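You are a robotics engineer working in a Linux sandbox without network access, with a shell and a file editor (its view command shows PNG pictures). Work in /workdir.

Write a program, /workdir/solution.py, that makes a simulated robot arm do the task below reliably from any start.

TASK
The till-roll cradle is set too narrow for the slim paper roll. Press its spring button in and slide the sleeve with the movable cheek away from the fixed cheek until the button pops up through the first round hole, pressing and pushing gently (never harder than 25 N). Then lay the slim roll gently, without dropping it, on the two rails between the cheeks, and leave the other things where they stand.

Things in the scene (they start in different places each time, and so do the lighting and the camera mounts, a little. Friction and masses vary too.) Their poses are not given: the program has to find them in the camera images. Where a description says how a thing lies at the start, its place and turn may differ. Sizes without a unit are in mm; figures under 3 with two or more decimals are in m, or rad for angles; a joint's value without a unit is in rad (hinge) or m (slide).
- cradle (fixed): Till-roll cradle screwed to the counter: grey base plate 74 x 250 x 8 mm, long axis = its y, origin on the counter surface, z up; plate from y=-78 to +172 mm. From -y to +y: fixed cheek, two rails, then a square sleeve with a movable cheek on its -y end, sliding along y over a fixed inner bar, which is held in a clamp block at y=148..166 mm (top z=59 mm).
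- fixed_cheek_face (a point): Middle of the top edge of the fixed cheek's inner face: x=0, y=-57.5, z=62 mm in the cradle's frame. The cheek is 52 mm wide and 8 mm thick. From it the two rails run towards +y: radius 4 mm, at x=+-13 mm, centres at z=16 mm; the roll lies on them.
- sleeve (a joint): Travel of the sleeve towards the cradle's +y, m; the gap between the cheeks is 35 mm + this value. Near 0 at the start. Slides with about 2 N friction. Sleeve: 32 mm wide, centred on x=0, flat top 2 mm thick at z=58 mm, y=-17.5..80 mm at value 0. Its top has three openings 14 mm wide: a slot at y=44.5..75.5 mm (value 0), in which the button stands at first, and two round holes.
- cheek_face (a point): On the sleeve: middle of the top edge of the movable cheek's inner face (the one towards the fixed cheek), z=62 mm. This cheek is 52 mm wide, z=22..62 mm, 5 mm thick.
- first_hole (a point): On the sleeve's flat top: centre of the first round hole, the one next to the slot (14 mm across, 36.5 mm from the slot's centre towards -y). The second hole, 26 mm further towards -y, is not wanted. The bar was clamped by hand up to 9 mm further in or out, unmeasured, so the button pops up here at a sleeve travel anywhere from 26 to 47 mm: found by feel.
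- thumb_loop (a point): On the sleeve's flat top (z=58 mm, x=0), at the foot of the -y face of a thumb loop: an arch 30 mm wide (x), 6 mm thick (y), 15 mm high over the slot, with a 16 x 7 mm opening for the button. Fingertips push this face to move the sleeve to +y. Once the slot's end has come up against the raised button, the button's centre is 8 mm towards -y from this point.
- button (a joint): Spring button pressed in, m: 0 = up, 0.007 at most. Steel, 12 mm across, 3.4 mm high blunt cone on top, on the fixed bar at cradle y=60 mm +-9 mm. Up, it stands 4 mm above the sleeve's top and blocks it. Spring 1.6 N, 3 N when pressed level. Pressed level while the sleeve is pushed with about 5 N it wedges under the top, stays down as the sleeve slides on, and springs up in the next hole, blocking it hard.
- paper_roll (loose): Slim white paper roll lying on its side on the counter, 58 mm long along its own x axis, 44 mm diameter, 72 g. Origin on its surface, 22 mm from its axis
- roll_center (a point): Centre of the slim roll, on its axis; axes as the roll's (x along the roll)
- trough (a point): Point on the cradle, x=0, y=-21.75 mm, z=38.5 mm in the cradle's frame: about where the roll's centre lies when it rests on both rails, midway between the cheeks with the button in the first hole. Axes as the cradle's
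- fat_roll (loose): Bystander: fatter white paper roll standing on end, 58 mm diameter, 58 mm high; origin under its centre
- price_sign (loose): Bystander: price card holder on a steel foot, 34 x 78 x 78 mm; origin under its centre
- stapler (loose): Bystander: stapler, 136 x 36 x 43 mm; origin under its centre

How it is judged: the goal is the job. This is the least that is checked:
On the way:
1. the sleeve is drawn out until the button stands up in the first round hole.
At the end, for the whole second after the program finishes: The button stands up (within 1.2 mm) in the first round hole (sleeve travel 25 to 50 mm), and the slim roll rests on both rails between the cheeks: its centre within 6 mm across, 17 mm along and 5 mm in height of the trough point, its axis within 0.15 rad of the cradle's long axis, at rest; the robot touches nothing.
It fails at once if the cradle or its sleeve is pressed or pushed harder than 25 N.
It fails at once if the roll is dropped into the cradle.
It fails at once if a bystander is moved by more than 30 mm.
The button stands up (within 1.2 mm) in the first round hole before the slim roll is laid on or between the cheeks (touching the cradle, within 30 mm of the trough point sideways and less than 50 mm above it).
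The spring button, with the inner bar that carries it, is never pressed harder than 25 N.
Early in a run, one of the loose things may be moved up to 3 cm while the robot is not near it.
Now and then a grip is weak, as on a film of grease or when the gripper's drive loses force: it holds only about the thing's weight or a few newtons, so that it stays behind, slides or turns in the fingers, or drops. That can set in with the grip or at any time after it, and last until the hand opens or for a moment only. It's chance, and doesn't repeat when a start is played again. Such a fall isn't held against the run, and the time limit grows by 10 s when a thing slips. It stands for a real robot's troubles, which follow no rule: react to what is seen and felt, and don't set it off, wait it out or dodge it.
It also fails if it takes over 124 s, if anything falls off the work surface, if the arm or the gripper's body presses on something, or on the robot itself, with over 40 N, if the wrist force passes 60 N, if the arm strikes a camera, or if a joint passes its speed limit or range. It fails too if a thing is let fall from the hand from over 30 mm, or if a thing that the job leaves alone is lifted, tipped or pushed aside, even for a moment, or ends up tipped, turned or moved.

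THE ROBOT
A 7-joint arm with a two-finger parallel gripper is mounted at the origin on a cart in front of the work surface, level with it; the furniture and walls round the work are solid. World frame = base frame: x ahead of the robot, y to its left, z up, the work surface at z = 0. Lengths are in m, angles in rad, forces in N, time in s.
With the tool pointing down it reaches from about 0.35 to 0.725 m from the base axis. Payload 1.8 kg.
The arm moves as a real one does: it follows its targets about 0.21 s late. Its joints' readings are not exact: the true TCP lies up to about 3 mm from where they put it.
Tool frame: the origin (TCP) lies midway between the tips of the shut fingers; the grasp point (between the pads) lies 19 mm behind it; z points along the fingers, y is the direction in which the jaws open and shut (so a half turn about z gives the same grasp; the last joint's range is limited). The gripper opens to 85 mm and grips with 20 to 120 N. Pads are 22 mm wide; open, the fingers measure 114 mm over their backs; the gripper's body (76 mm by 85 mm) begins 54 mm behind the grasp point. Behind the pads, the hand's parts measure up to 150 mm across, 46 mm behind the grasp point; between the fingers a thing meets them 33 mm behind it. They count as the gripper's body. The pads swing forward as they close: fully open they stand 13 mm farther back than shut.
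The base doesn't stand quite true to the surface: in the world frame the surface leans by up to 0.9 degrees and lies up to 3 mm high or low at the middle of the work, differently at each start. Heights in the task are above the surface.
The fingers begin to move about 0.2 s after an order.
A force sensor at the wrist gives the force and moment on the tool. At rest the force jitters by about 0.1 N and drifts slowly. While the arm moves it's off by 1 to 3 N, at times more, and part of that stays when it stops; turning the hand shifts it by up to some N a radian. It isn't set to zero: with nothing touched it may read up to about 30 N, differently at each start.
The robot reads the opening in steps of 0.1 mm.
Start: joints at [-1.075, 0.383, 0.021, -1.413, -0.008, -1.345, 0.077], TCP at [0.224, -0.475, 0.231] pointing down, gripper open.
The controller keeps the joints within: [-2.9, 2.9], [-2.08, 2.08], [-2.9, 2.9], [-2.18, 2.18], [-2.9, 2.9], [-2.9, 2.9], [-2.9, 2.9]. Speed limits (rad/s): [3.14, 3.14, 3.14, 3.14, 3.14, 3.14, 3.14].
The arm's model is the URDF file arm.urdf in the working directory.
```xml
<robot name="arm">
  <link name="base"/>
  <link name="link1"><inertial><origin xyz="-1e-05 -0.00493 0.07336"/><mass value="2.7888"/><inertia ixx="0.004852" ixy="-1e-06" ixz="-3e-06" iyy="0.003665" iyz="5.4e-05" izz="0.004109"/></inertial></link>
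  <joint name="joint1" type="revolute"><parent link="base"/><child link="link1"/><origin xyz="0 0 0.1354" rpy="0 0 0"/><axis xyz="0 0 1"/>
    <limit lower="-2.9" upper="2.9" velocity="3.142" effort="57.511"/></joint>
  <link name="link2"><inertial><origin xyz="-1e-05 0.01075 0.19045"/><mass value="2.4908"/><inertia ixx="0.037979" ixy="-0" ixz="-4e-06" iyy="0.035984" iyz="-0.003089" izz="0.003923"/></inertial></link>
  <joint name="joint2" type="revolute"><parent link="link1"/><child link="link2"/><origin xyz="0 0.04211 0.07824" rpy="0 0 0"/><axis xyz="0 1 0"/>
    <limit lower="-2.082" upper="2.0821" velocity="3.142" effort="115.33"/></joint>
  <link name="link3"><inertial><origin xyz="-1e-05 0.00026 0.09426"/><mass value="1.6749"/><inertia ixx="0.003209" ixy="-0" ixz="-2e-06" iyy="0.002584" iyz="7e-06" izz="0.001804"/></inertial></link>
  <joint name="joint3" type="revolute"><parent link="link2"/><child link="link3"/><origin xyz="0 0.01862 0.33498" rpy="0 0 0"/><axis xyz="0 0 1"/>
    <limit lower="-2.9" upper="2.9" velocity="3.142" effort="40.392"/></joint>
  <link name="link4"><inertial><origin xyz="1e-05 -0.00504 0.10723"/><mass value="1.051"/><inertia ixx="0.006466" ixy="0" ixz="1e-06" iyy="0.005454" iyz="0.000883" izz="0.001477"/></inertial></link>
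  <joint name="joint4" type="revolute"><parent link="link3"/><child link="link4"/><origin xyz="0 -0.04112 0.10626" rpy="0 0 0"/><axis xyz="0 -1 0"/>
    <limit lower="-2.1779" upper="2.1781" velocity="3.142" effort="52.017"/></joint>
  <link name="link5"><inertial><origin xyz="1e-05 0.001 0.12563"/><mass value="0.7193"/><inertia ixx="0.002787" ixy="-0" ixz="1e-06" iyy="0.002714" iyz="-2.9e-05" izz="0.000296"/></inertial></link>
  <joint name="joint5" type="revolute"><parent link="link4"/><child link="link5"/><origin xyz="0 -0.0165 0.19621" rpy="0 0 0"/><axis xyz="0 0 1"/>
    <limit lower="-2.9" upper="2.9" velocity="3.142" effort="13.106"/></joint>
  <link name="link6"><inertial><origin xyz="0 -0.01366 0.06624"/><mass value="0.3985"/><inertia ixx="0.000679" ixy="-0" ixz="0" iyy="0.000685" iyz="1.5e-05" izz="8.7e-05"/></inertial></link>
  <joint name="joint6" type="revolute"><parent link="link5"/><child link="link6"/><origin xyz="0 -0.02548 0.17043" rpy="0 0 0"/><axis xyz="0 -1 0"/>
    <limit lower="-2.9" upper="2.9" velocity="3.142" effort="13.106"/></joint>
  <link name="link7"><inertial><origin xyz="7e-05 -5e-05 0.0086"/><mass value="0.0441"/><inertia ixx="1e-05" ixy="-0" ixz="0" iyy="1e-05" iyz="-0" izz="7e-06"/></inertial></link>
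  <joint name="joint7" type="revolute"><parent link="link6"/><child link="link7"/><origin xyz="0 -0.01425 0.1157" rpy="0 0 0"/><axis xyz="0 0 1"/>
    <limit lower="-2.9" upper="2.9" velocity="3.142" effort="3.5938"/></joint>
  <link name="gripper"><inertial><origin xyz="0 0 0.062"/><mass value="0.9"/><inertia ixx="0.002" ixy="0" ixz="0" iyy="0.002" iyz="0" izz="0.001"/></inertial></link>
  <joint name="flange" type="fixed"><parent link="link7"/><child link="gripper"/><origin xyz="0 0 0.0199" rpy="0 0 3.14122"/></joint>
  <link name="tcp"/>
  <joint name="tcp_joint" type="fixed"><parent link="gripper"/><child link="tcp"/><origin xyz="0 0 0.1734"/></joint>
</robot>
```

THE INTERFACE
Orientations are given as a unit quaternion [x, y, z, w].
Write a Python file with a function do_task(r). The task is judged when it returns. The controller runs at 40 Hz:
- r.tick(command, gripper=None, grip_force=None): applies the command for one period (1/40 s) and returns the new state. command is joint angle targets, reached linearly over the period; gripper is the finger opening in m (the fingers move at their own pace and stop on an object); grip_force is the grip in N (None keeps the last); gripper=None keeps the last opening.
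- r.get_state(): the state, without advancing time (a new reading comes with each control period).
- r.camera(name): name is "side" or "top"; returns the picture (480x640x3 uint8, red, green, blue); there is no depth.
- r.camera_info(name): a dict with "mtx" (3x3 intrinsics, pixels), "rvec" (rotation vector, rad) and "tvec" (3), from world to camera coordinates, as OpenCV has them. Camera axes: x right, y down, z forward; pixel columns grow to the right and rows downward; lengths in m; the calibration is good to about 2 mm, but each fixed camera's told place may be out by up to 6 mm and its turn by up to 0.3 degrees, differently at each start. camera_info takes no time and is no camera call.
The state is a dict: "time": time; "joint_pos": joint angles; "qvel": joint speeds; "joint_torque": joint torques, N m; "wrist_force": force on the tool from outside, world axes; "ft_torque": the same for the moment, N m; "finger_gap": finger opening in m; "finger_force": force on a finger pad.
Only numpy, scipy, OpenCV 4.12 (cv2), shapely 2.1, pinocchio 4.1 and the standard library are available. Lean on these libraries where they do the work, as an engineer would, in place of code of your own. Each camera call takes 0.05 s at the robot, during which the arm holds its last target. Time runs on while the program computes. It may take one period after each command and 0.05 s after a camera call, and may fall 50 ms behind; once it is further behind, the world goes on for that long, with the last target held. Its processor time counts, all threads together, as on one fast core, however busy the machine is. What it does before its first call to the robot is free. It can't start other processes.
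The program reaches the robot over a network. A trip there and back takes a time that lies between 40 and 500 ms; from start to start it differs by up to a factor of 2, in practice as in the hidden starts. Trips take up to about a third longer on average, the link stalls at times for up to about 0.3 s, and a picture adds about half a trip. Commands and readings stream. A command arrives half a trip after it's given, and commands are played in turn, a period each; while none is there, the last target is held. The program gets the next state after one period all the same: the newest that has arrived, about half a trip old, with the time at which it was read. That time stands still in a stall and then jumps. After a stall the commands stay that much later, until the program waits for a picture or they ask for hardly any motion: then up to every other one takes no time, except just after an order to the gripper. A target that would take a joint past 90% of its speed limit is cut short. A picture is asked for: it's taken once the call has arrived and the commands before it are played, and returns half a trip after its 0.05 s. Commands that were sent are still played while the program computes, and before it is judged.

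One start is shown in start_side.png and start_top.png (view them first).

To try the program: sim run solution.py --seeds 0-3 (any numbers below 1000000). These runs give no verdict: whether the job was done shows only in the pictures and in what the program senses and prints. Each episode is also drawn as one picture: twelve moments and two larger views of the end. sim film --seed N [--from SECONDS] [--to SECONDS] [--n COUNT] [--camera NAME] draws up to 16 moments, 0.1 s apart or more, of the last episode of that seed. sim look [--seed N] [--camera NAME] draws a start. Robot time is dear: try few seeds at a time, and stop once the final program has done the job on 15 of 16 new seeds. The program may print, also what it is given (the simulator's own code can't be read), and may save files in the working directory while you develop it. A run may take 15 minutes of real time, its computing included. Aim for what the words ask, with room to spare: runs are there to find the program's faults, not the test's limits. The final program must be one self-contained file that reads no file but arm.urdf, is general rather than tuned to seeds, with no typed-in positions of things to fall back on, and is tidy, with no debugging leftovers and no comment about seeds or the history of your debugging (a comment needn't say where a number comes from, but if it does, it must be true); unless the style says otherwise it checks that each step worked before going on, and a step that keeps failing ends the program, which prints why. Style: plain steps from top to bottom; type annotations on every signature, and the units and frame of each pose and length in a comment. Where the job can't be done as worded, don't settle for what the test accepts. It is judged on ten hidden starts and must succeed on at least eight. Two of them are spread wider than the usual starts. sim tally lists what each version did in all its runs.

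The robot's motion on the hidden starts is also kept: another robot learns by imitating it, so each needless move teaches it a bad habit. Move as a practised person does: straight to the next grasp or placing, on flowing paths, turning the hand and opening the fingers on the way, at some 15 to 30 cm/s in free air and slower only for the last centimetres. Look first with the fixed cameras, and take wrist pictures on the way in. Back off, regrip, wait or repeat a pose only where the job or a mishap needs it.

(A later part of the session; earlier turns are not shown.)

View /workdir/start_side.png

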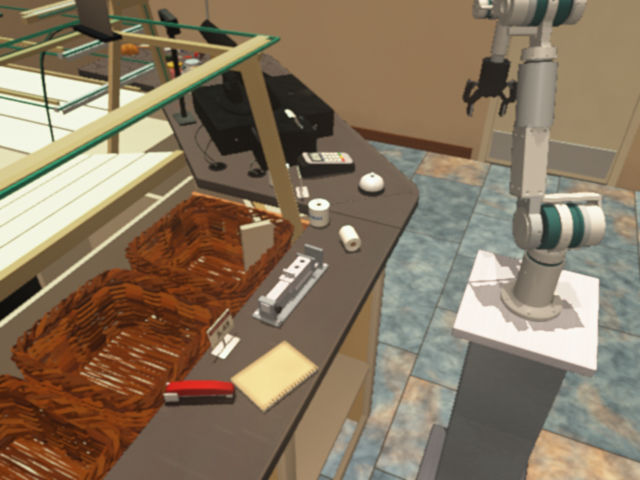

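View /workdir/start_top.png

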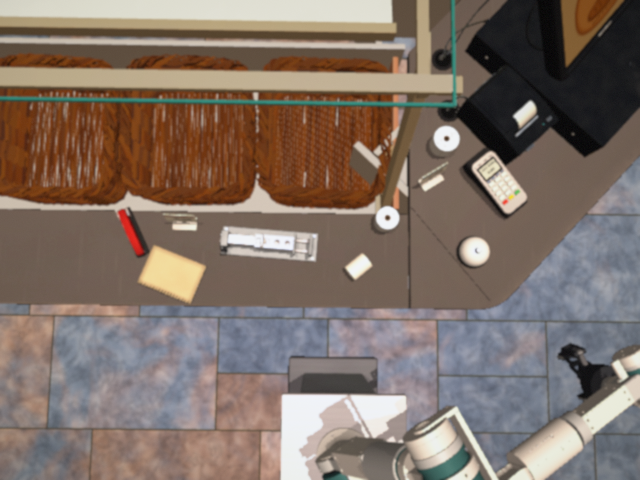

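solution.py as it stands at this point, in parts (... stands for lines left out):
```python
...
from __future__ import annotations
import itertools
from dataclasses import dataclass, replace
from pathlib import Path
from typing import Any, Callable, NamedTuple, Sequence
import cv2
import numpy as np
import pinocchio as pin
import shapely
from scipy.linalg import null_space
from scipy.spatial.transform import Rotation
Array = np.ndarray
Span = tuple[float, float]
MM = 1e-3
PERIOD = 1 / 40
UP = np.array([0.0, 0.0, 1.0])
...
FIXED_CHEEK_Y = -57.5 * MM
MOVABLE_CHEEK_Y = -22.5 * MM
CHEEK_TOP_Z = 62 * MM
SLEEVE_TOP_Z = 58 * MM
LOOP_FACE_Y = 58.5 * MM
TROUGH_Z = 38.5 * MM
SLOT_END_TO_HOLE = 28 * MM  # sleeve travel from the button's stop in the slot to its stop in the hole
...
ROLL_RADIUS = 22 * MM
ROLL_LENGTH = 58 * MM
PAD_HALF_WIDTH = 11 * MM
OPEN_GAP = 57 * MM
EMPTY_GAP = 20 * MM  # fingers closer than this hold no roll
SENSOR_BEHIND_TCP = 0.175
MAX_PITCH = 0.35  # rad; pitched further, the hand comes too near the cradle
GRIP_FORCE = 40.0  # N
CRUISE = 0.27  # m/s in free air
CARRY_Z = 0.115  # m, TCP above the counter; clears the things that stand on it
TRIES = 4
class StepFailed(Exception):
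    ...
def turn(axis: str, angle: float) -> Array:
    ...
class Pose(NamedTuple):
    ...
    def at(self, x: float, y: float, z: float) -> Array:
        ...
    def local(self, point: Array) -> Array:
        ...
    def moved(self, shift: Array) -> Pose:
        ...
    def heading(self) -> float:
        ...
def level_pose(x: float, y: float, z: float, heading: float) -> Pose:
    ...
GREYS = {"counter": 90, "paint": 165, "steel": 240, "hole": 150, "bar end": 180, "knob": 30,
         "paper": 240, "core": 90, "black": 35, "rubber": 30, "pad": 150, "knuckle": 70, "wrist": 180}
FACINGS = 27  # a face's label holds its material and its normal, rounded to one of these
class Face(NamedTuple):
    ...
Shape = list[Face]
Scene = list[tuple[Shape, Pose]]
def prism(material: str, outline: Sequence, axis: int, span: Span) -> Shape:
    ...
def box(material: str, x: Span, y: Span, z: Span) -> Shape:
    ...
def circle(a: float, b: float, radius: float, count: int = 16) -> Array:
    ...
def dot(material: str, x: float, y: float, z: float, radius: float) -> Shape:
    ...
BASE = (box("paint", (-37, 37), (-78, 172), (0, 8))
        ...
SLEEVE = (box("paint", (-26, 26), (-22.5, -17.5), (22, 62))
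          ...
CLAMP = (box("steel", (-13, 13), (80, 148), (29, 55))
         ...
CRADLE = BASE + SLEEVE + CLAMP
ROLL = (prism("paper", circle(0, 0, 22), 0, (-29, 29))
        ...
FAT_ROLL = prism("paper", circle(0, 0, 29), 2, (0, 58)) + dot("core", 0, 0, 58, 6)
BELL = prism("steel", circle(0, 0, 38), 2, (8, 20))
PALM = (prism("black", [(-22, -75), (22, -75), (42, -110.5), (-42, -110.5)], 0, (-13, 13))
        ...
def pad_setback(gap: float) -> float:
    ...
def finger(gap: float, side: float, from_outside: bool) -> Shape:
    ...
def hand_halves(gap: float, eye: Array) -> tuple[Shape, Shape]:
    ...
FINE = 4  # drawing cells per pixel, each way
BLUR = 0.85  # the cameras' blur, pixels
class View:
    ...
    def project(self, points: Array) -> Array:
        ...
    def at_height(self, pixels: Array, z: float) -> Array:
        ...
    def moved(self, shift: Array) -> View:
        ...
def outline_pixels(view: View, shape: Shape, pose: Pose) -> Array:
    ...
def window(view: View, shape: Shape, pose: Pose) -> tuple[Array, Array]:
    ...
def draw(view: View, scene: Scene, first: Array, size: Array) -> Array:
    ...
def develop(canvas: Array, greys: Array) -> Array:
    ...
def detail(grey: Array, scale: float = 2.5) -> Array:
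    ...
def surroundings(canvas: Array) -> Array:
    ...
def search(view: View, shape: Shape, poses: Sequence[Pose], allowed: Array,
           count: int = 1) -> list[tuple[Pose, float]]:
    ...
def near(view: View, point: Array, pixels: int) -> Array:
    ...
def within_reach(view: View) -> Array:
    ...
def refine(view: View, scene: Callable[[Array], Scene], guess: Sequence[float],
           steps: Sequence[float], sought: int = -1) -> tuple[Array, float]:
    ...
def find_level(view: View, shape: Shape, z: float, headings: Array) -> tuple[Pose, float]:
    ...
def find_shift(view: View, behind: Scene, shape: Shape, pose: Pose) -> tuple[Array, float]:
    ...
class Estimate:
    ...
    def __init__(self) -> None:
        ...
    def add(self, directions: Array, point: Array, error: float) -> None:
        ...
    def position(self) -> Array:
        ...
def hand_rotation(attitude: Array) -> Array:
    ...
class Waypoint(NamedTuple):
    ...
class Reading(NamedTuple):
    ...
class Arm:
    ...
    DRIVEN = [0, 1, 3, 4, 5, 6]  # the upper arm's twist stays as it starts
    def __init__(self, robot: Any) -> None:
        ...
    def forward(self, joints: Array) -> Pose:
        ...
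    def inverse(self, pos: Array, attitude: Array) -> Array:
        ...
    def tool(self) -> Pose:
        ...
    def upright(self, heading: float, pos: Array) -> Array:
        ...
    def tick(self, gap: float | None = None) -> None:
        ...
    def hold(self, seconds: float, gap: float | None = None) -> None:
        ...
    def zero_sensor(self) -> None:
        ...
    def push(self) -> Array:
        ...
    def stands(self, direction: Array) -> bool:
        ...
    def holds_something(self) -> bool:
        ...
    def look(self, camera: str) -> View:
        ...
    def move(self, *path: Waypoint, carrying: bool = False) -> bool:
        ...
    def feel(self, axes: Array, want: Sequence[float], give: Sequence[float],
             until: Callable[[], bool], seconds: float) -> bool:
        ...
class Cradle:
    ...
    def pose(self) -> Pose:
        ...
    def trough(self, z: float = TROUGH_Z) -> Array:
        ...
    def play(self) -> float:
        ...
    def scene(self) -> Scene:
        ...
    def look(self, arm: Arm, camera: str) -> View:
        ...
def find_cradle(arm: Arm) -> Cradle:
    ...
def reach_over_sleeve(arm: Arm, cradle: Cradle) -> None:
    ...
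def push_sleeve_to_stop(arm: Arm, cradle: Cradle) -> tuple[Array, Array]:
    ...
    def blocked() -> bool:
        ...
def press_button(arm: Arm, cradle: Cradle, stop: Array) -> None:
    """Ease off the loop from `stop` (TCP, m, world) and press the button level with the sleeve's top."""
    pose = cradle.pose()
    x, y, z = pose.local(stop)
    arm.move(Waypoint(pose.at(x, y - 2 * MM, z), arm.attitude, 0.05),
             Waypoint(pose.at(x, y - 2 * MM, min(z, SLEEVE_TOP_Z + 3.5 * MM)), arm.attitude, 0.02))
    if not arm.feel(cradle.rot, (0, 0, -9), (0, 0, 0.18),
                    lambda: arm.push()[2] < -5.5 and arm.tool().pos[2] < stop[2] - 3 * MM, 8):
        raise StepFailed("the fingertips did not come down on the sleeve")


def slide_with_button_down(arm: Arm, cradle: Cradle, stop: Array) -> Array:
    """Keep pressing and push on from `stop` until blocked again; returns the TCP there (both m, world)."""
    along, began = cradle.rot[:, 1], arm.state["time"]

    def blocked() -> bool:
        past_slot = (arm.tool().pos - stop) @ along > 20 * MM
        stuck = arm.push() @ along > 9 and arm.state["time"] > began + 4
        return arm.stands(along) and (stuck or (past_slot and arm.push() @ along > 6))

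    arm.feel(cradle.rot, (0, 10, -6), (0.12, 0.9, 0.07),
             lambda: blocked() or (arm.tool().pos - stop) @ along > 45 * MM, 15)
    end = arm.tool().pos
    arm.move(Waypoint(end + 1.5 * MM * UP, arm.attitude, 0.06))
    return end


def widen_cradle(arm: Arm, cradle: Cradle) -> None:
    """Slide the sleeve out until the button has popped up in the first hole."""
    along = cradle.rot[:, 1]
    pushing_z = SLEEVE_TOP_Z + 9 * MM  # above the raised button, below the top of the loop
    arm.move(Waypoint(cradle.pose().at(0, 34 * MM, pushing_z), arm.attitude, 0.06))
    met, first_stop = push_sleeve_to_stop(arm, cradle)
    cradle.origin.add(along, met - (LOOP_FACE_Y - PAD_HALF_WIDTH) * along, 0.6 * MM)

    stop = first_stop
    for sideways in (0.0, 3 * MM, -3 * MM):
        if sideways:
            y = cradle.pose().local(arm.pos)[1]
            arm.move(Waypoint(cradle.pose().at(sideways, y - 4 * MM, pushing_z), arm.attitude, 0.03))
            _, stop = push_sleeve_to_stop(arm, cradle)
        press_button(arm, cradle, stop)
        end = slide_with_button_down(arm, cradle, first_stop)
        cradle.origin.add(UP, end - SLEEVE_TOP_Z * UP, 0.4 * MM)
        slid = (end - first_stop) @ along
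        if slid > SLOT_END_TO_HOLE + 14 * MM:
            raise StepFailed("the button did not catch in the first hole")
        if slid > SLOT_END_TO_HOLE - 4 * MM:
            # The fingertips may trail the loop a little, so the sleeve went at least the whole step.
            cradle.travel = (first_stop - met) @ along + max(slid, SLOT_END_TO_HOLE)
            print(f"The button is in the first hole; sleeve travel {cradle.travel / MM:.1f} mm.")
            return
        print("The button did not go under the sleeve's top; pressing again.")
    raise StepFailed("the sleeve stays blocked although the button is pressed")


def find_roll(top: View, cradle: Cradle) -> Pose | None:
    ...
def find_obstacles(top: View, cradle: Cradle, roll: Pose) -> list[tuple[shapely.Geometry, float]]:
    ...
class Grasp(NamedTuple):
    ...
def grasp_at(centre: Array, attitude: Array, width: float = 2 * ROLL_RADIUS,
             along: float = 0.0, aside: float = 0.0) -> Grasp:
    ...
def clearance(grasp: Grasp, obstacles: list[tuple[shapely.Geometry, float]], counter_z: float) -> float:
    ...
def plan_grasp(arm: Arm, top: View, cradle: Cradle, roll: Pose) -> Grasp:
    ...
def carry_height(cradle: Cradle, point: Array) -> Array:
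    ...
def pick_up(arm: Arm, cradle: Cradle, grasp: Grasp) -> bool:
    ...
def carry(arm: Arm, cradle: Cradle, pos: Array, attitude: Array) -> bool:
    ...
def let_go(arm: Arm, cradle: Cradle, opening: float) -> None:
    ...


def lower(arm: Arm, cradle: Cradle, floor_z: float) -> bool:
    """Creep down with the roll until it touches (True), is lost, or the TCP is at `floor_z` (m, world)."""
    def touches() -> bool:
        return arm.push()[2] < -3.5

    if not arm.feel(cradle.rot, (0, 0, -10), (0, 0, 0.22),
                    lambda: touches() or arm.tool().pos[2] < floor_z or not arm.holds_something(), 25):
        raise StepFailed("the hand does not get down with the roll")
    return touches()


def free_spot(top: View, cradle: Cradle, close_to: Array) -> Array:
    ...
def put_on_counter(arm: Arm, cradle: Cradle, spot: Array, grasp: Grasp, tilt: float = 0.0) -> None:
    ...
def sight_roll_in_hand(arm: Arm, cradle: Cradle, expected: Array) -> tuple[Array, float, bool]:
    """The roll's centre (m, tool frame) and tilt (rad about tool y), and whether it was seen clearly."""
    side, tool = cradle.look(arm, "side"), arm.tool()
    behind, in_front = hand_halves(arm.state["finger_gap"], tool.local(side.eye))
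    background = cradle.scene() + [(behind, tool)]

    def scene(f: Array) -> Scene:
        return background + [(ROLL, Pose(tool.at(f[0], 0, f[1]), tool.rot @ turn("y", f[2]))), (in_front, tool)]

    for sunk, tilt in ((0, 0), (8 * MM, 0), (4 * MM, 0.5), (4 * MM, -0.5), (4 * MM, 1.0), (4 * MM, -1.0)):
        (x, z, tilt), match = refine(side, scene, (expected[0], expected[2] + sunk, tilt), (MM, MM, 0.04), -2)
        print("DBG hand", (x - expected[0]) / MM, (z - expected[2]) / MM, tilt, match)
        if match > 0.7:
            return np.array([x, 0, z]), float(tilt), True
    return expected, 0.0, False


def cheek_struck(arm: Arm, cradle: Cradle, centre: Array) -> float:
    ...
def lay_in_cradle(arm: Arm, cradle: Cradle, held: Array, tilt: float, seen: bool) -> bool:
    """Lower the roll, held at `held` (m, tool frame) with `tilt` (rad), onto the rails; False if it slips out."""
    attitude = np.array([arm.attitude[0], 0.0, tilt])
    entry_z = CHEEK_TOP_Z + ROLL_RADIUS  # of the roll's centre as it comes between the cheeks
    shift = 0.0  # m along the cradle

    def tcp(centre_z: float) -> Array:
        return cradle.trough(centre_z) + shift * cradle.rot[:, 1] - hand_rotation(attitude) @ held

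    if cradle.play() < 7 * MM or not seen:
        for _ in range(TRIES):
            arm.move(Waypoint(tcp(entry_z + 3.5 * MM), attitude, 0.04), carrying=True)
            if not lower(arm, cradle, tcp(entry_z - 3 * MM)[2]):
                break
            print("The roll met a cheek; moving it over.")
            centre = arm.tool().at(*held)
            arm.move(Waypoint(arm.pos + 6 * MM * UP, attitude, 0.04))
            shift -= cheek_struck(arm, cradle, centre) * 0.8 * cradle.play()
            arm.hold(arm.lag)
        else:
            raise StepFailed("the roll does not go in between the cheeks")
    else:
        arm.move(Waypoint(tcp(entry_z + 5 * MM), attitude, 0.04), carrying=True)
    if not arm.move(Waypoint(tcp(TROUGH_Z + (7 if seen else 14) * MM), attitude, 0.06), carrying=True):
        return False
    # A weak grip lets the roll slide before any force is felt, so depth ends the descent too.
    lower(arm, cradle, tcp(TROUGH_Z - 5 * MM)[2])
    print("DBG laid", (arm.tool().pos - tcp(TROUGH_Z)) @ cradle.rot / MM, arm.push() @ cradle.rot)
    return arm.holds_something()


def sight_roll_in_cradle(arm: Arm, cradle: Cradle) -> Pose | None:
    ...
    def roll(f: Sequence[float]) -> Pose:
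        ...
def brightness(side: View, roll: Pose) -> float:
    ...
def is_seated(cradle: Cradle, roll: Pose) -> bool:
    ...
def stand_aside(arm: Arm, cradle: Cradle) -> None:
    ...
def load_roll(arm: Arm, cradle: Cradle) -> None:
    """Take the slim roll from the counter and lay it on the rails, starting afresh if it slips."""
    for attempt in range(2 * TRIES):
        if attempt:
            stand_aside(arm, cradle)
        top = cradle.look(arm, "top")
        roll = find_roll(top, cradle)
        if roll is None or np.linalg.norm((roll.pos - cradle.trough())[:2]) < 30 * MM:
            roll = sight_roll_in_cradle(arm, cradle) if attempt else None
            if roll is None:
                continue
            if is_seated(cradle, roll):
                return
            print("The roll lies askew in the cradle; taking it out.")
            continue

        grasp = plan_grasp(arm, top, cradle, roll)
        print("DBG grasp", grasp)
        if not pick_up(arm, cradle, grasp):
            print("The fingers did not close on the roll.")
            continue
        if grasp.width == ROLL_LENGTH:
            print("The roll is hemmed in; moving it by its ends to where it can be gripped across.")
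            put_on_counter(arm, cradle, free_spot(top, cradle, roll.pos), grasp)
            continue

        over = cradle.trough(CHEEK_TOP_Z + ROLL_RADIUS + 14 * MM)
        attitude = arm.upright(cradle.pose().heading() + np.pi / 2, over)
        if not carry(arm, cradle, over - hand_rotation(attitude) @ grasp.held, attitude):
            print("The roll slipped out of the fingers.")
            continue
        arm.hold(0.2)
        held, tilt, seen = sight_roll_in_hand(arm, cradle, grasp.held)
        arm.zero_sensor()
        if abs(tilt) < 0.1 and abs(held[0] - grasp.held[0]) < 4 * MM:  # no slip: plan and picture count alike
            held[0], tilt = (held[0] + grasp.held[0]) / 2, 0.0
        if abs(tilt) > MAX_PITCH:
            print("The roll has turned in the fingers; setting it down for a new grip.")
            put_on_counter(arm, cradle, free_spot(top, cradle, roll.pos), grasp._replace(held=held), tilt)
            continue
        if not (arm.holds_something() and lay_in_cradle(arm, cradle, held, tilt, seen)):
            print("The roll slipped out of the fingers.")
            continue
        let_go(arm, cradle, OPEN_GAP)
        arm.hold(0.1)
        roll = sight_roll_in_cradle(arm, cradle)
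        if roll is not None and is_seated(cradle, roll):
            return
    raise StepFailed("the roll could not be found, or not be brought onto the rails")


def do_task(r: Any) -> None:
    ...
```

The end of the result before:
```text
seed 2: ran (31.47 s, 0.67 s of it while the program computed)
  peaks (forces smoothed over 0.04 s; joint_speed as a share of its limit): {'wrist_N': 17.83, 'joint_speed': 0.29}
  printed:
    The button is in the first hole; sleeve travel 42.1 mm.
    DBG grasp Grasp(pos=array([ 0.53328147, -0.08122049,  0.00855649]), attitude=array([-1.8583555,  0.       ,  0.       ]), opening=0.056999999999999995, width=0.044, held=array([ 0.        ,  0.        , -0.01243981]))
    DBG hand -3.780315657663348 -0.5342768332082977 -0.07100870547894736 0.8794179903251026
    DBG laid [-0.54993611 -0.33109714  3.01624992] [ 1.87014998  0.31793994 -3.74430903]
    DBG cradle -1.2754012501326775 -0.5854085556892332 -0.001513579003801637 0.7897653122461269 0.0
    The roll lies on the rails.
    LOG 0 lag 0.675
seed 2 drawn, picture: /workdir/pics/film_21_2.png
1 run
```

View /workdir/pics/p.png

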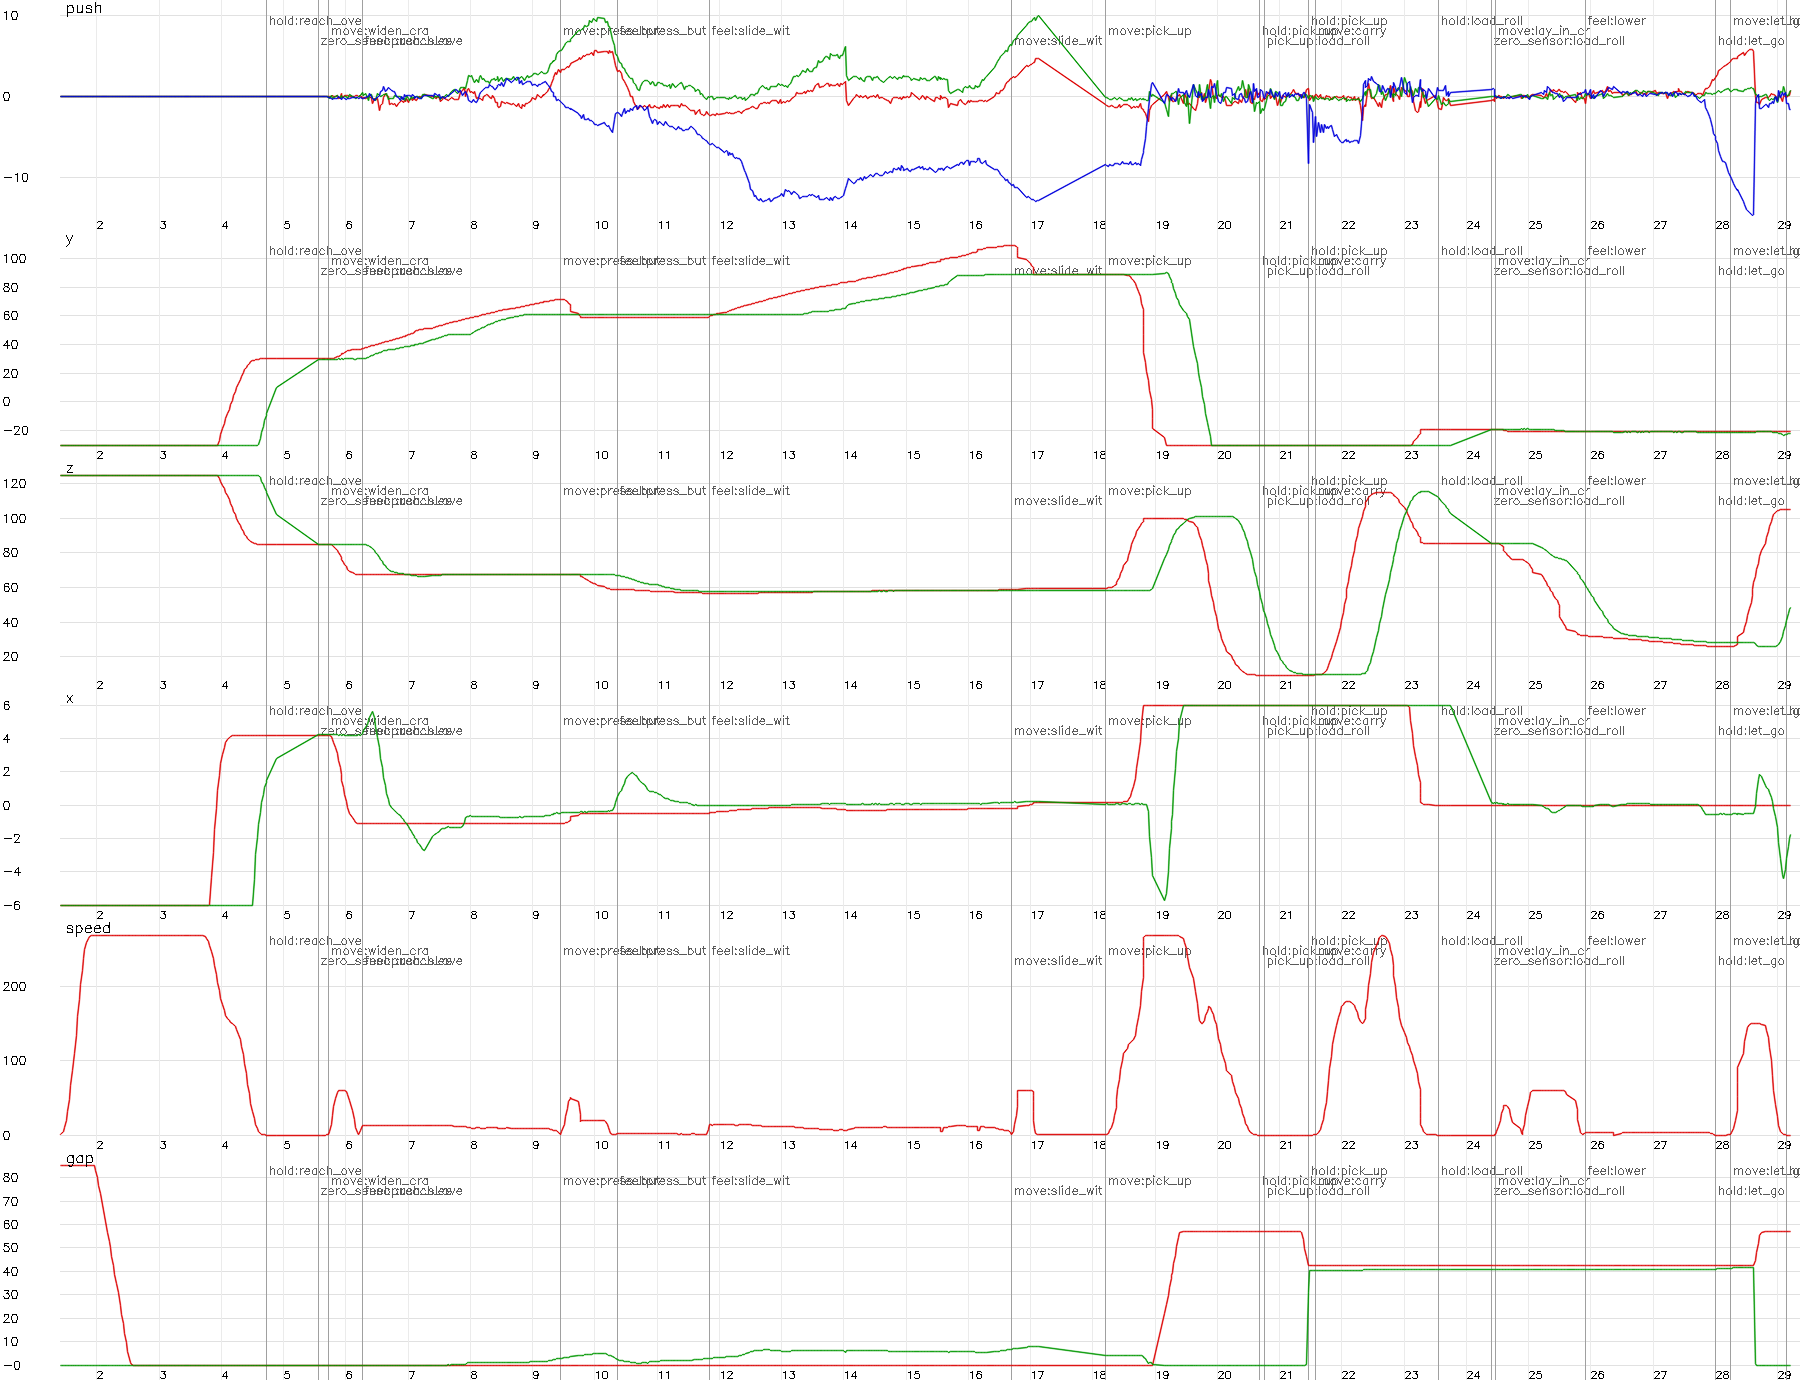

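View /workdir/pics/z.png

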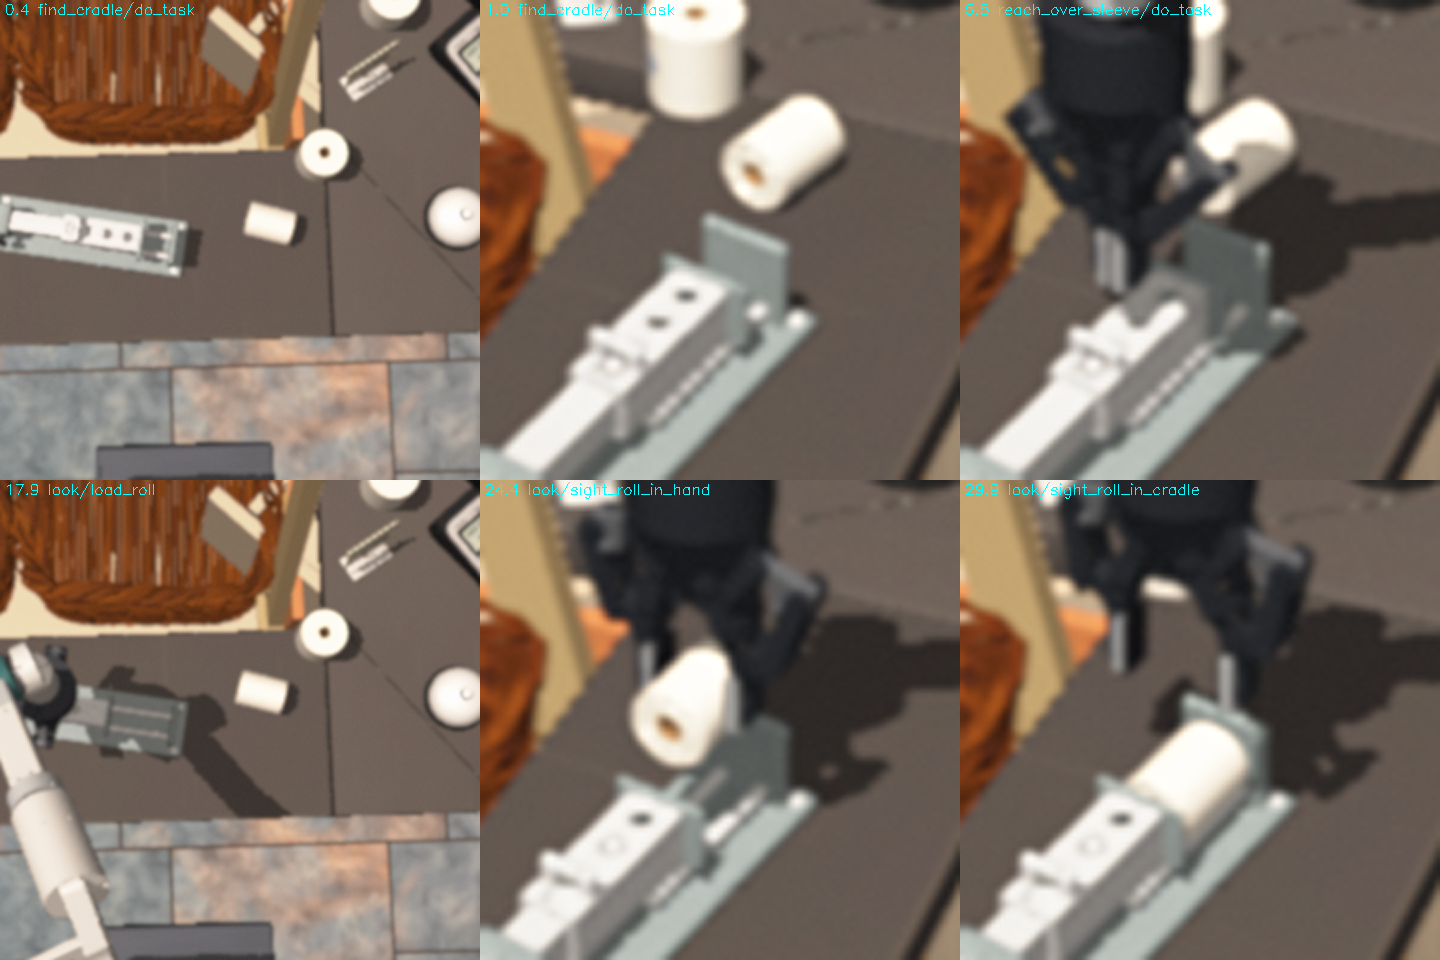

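```bash
cd /workdir; python - <<'E'
s=open('solution.py').read()
a=s.index('def slide_with_button_down'); b=s.index('def widen_cradle')
s=s[:a]+'''def slide_with_button_down(arm: Arm, cradle: Cradle, stop: Array) -> Array:
    """Keep pressing and push on from `stop` until blocked again; returns the TCP there (both m, world)."""
    along, began = cradle.rot[:, 1], arm.state["time"]

    def slid() -> float:
        return float((arm.tool().pos - stop) @ along)

    def blocked(force: float) -> bool:
        return arm.push() @ along > force and arm.stands(along)

    arm.feel(cradle.rot, (0, 10, -4.5), (0.12, 0.9, 0.1),
             lambda: slid() > 7 * MM or (blocked(9) and arm.state["time"] > began + 4), 10)
    if slid() > 7 * MM:  # the sleeve's top now holds the button down, so the press can ease
        arm.feel(cradle.rot, (0, 8.5, -2), (0.12, 1.0, 0.1),
                 lambda: (slid() > 20 * MM and blocked(5.5)) or slid() > 45 * MM, 12)
    end = arm.tool().pos
    arm.move(Waypoint(end + 1.5 * MM * UP, arm.attitude, 0.06))
    return end


'''+s[b:]
s=s.replace("(0, 0, -9), (0, 0, 0.18)","(0, 0, -8.5), (0, 0, 0.18)").replace("arm.push()[2] < -5.5 and","arm.push()[2] < -5 and")
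s=s.replace("(0, 0, -10), (0, 0, 0.22)","(0, 0, -9), (0, 0, 0.2)").replace("arm.push()[2] < -3.5","arm.push()[2] < -3")
s=s.replace('''    for sunk, tilt in ((0, 0), (8''','''    print("DBG zonly", *[np.round(v,4) for v in refine(side, lambda f: scene([expected[0], expected[2]+f[0], 0]), [0], [MM], -2)], *[np.round(v,4) for v in refine(side, lambda f: scene([expected[0]+f[0], expected[2]+f[1], 0]), [0,0], [MM,MM], -2)], "toolx.y", tool.rot[:,0]@cradle.rot[:,1])
    for sunk, tilt in ((0, 0), (8''')
s=s.replace('''print("DBG grasp", grasp)''','''print("DBG grasp", np.round(grasp.attitude,2), np.round(grasp.held/MM,1), np.round(roll.pos,3))''')
s=s.replace('''    stop = first_stop
''','''    stop = first_stop
    _e=cradle.pose()
''').replace('''        slid = (end - first_stop)''','''        print("DBG z touch - est", _e.local(end)/MM-(0,0,58), "slid", (end - first_stop) @ along/MM)
        slid = (end - first_stop)''').replace('''    cradle.origin.add(along, met''','''    print("DBG y touch - est", cradle.pose().local(met)[1]/MM-47.5)
    cradle.origin.add(along, met''')
s=s.replace('''(arm.tool().pos - tcp(TROUGH_Z)) @ cradle.rot / MM,''','''(arm.tool().pos - tcp(TROUGH_Z)) @ cradle.rot / MM, "true depth", (arm.tool().pos-cradle.trough())[2]/MM, "held", held/MM,''')
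open('solution.py','w').write(s)
E
python dev/wrap.py; sim run dev/run.py --seeds 4,11,0,139 | grep -v drawn
```

```text
seed 4: ran (41.41 s, 0.77 s of it while the program computed)
  peaks (forces smoothed over 0.04 s; joint_speed as a share of its limit): {'wrist_N': 11.1, 'joint_speed': 0.28}
  printed:
    DBG y touch - est -1.3369235850461934
    DBG z touch - est [-0.18482851 92.35881076  1.90883472] slid 27.799248072720097
    The button is in the first hole; sleeve travel 45.1 mm.
    DBG grasp [-2.12  0.    0.  ] [  0.    0.  -12.4] [ 0.471 -0.212  0.024]
    DBG zonly [-0.0009] 0.8548 [0.0018 0.0004] 0.8573 toolx.y -0.9999997376494297
    DBG hand 1.6846644156132358 1.3888891019440355 -0.06109174312989414 0.860517618784625
    DBG laid [ 1.52147566  0.21822965 -1.8235262 ] true depth -12.874447706101522 held [  0.84233221   0.         -11.05092151] [-2.20369765 -0.31434593 -3.1196812 ]
    DBG cradle -0.005670127021784738 -0.4514692082861066 -0.0878004307138947 0.8231887101720975 0.0
    The roll lies on the rails.
    LOG 4 lag 0.925
seed 11: ran (19.62 s, 0.38 s of it while the program computed)
  peaks (forces smoothed over 0.04 s; joint_speed as a share of its limit): {'wrist_N': 39.56, 'joint_speed': 0.29}
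  printed:
    DBG y touch - est -4.754956778039087
    Stopped: the fingertips did not come down on the sleeve.
    LOG 1 lag 0.625
seed 0: ran (34.65 s, 0.72 s of it while the program computed)
  peaks (forces smoothed over 0.04 s; joint_speed as a share of its limit): {'wrist_N': 12.14, 'joint_speed': 0.28}
  printed:
    DBG y touch - est 0.8208323363878449
    DBG z touch - est [-0.34872834 78.68698286  1.72753395] slid 27.92398401880466
    The button is in the first hole; sleeve travel 31.2 mm.
    DBG grasp [-1.45  0.    0.  ] [  0.    0.  -12.4] [ 0.411 -0.267  0.025]
    DBG zonly [0.0034] 0.842 [0.0005 0.0038] 0.8397 toolx.y -0.9999995775031747
    DBG hand 0.04876420862099325 3.7747284793792146 -0.054456918579625306 0.8447675571610284
    DBG laid [ 0.89050925 -0.19347053 -0.14486452] true depth -8.80994665193316 held [ 0.0243821   0.         -8.66508213] [-0.97673931 -0.26397316 -3.10489551]
    DBG cradle 3.1220339159355492 1.0410710770434177 -0.045139591260287 0.7193189791714573 0.0
    The roll lies on the rails.
    LOG 3 lag 0.6000000000000001
seed 139: ran (30.36 s, 0.74 s of it while the program computed)
  peaks (forces smoothed over 0.04 s; joint_speed as a share of its limit): {'wrist_N': 12.09, 'joint_speed': 0.72}
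  printed:
    DBG y touch - est 0.374765083056964
    DBG z touch - est [5.74730410e-03 8.83152048e+01 2.01956303e+00] slid 27.770046699366468
    The button is in the first hole; sleeve travel 41.0 mm.
    DBG grasp [-0.25  0.3   0.  ] [  9.    0.  -10.3] [ 0.568 -0.241  0.023]
    DBG zonly [0.0014] 0.8193 [0.0003 0.0017] 0.8173 toolx.y -0.9999957027539191
    DBG hand -0.16455875550608517 1.4552930175159018 -0.011086743265932956 0.8180516779391542
    DBG laid [0.33245822 0.09012808 2.19775539] true depth -6.686762204505286 held [ 8.91772062  0.         -8.88451759] [ 0.30983431 -0.69550124 -3.00551408]
    DBG cradle -3.4928426187874755 -3.0751404925407204 0.06120220995953747 0.8041185094580867 0.0
    The roll lies on the rails.
    LOG 2 lag 0.625
4 run
```

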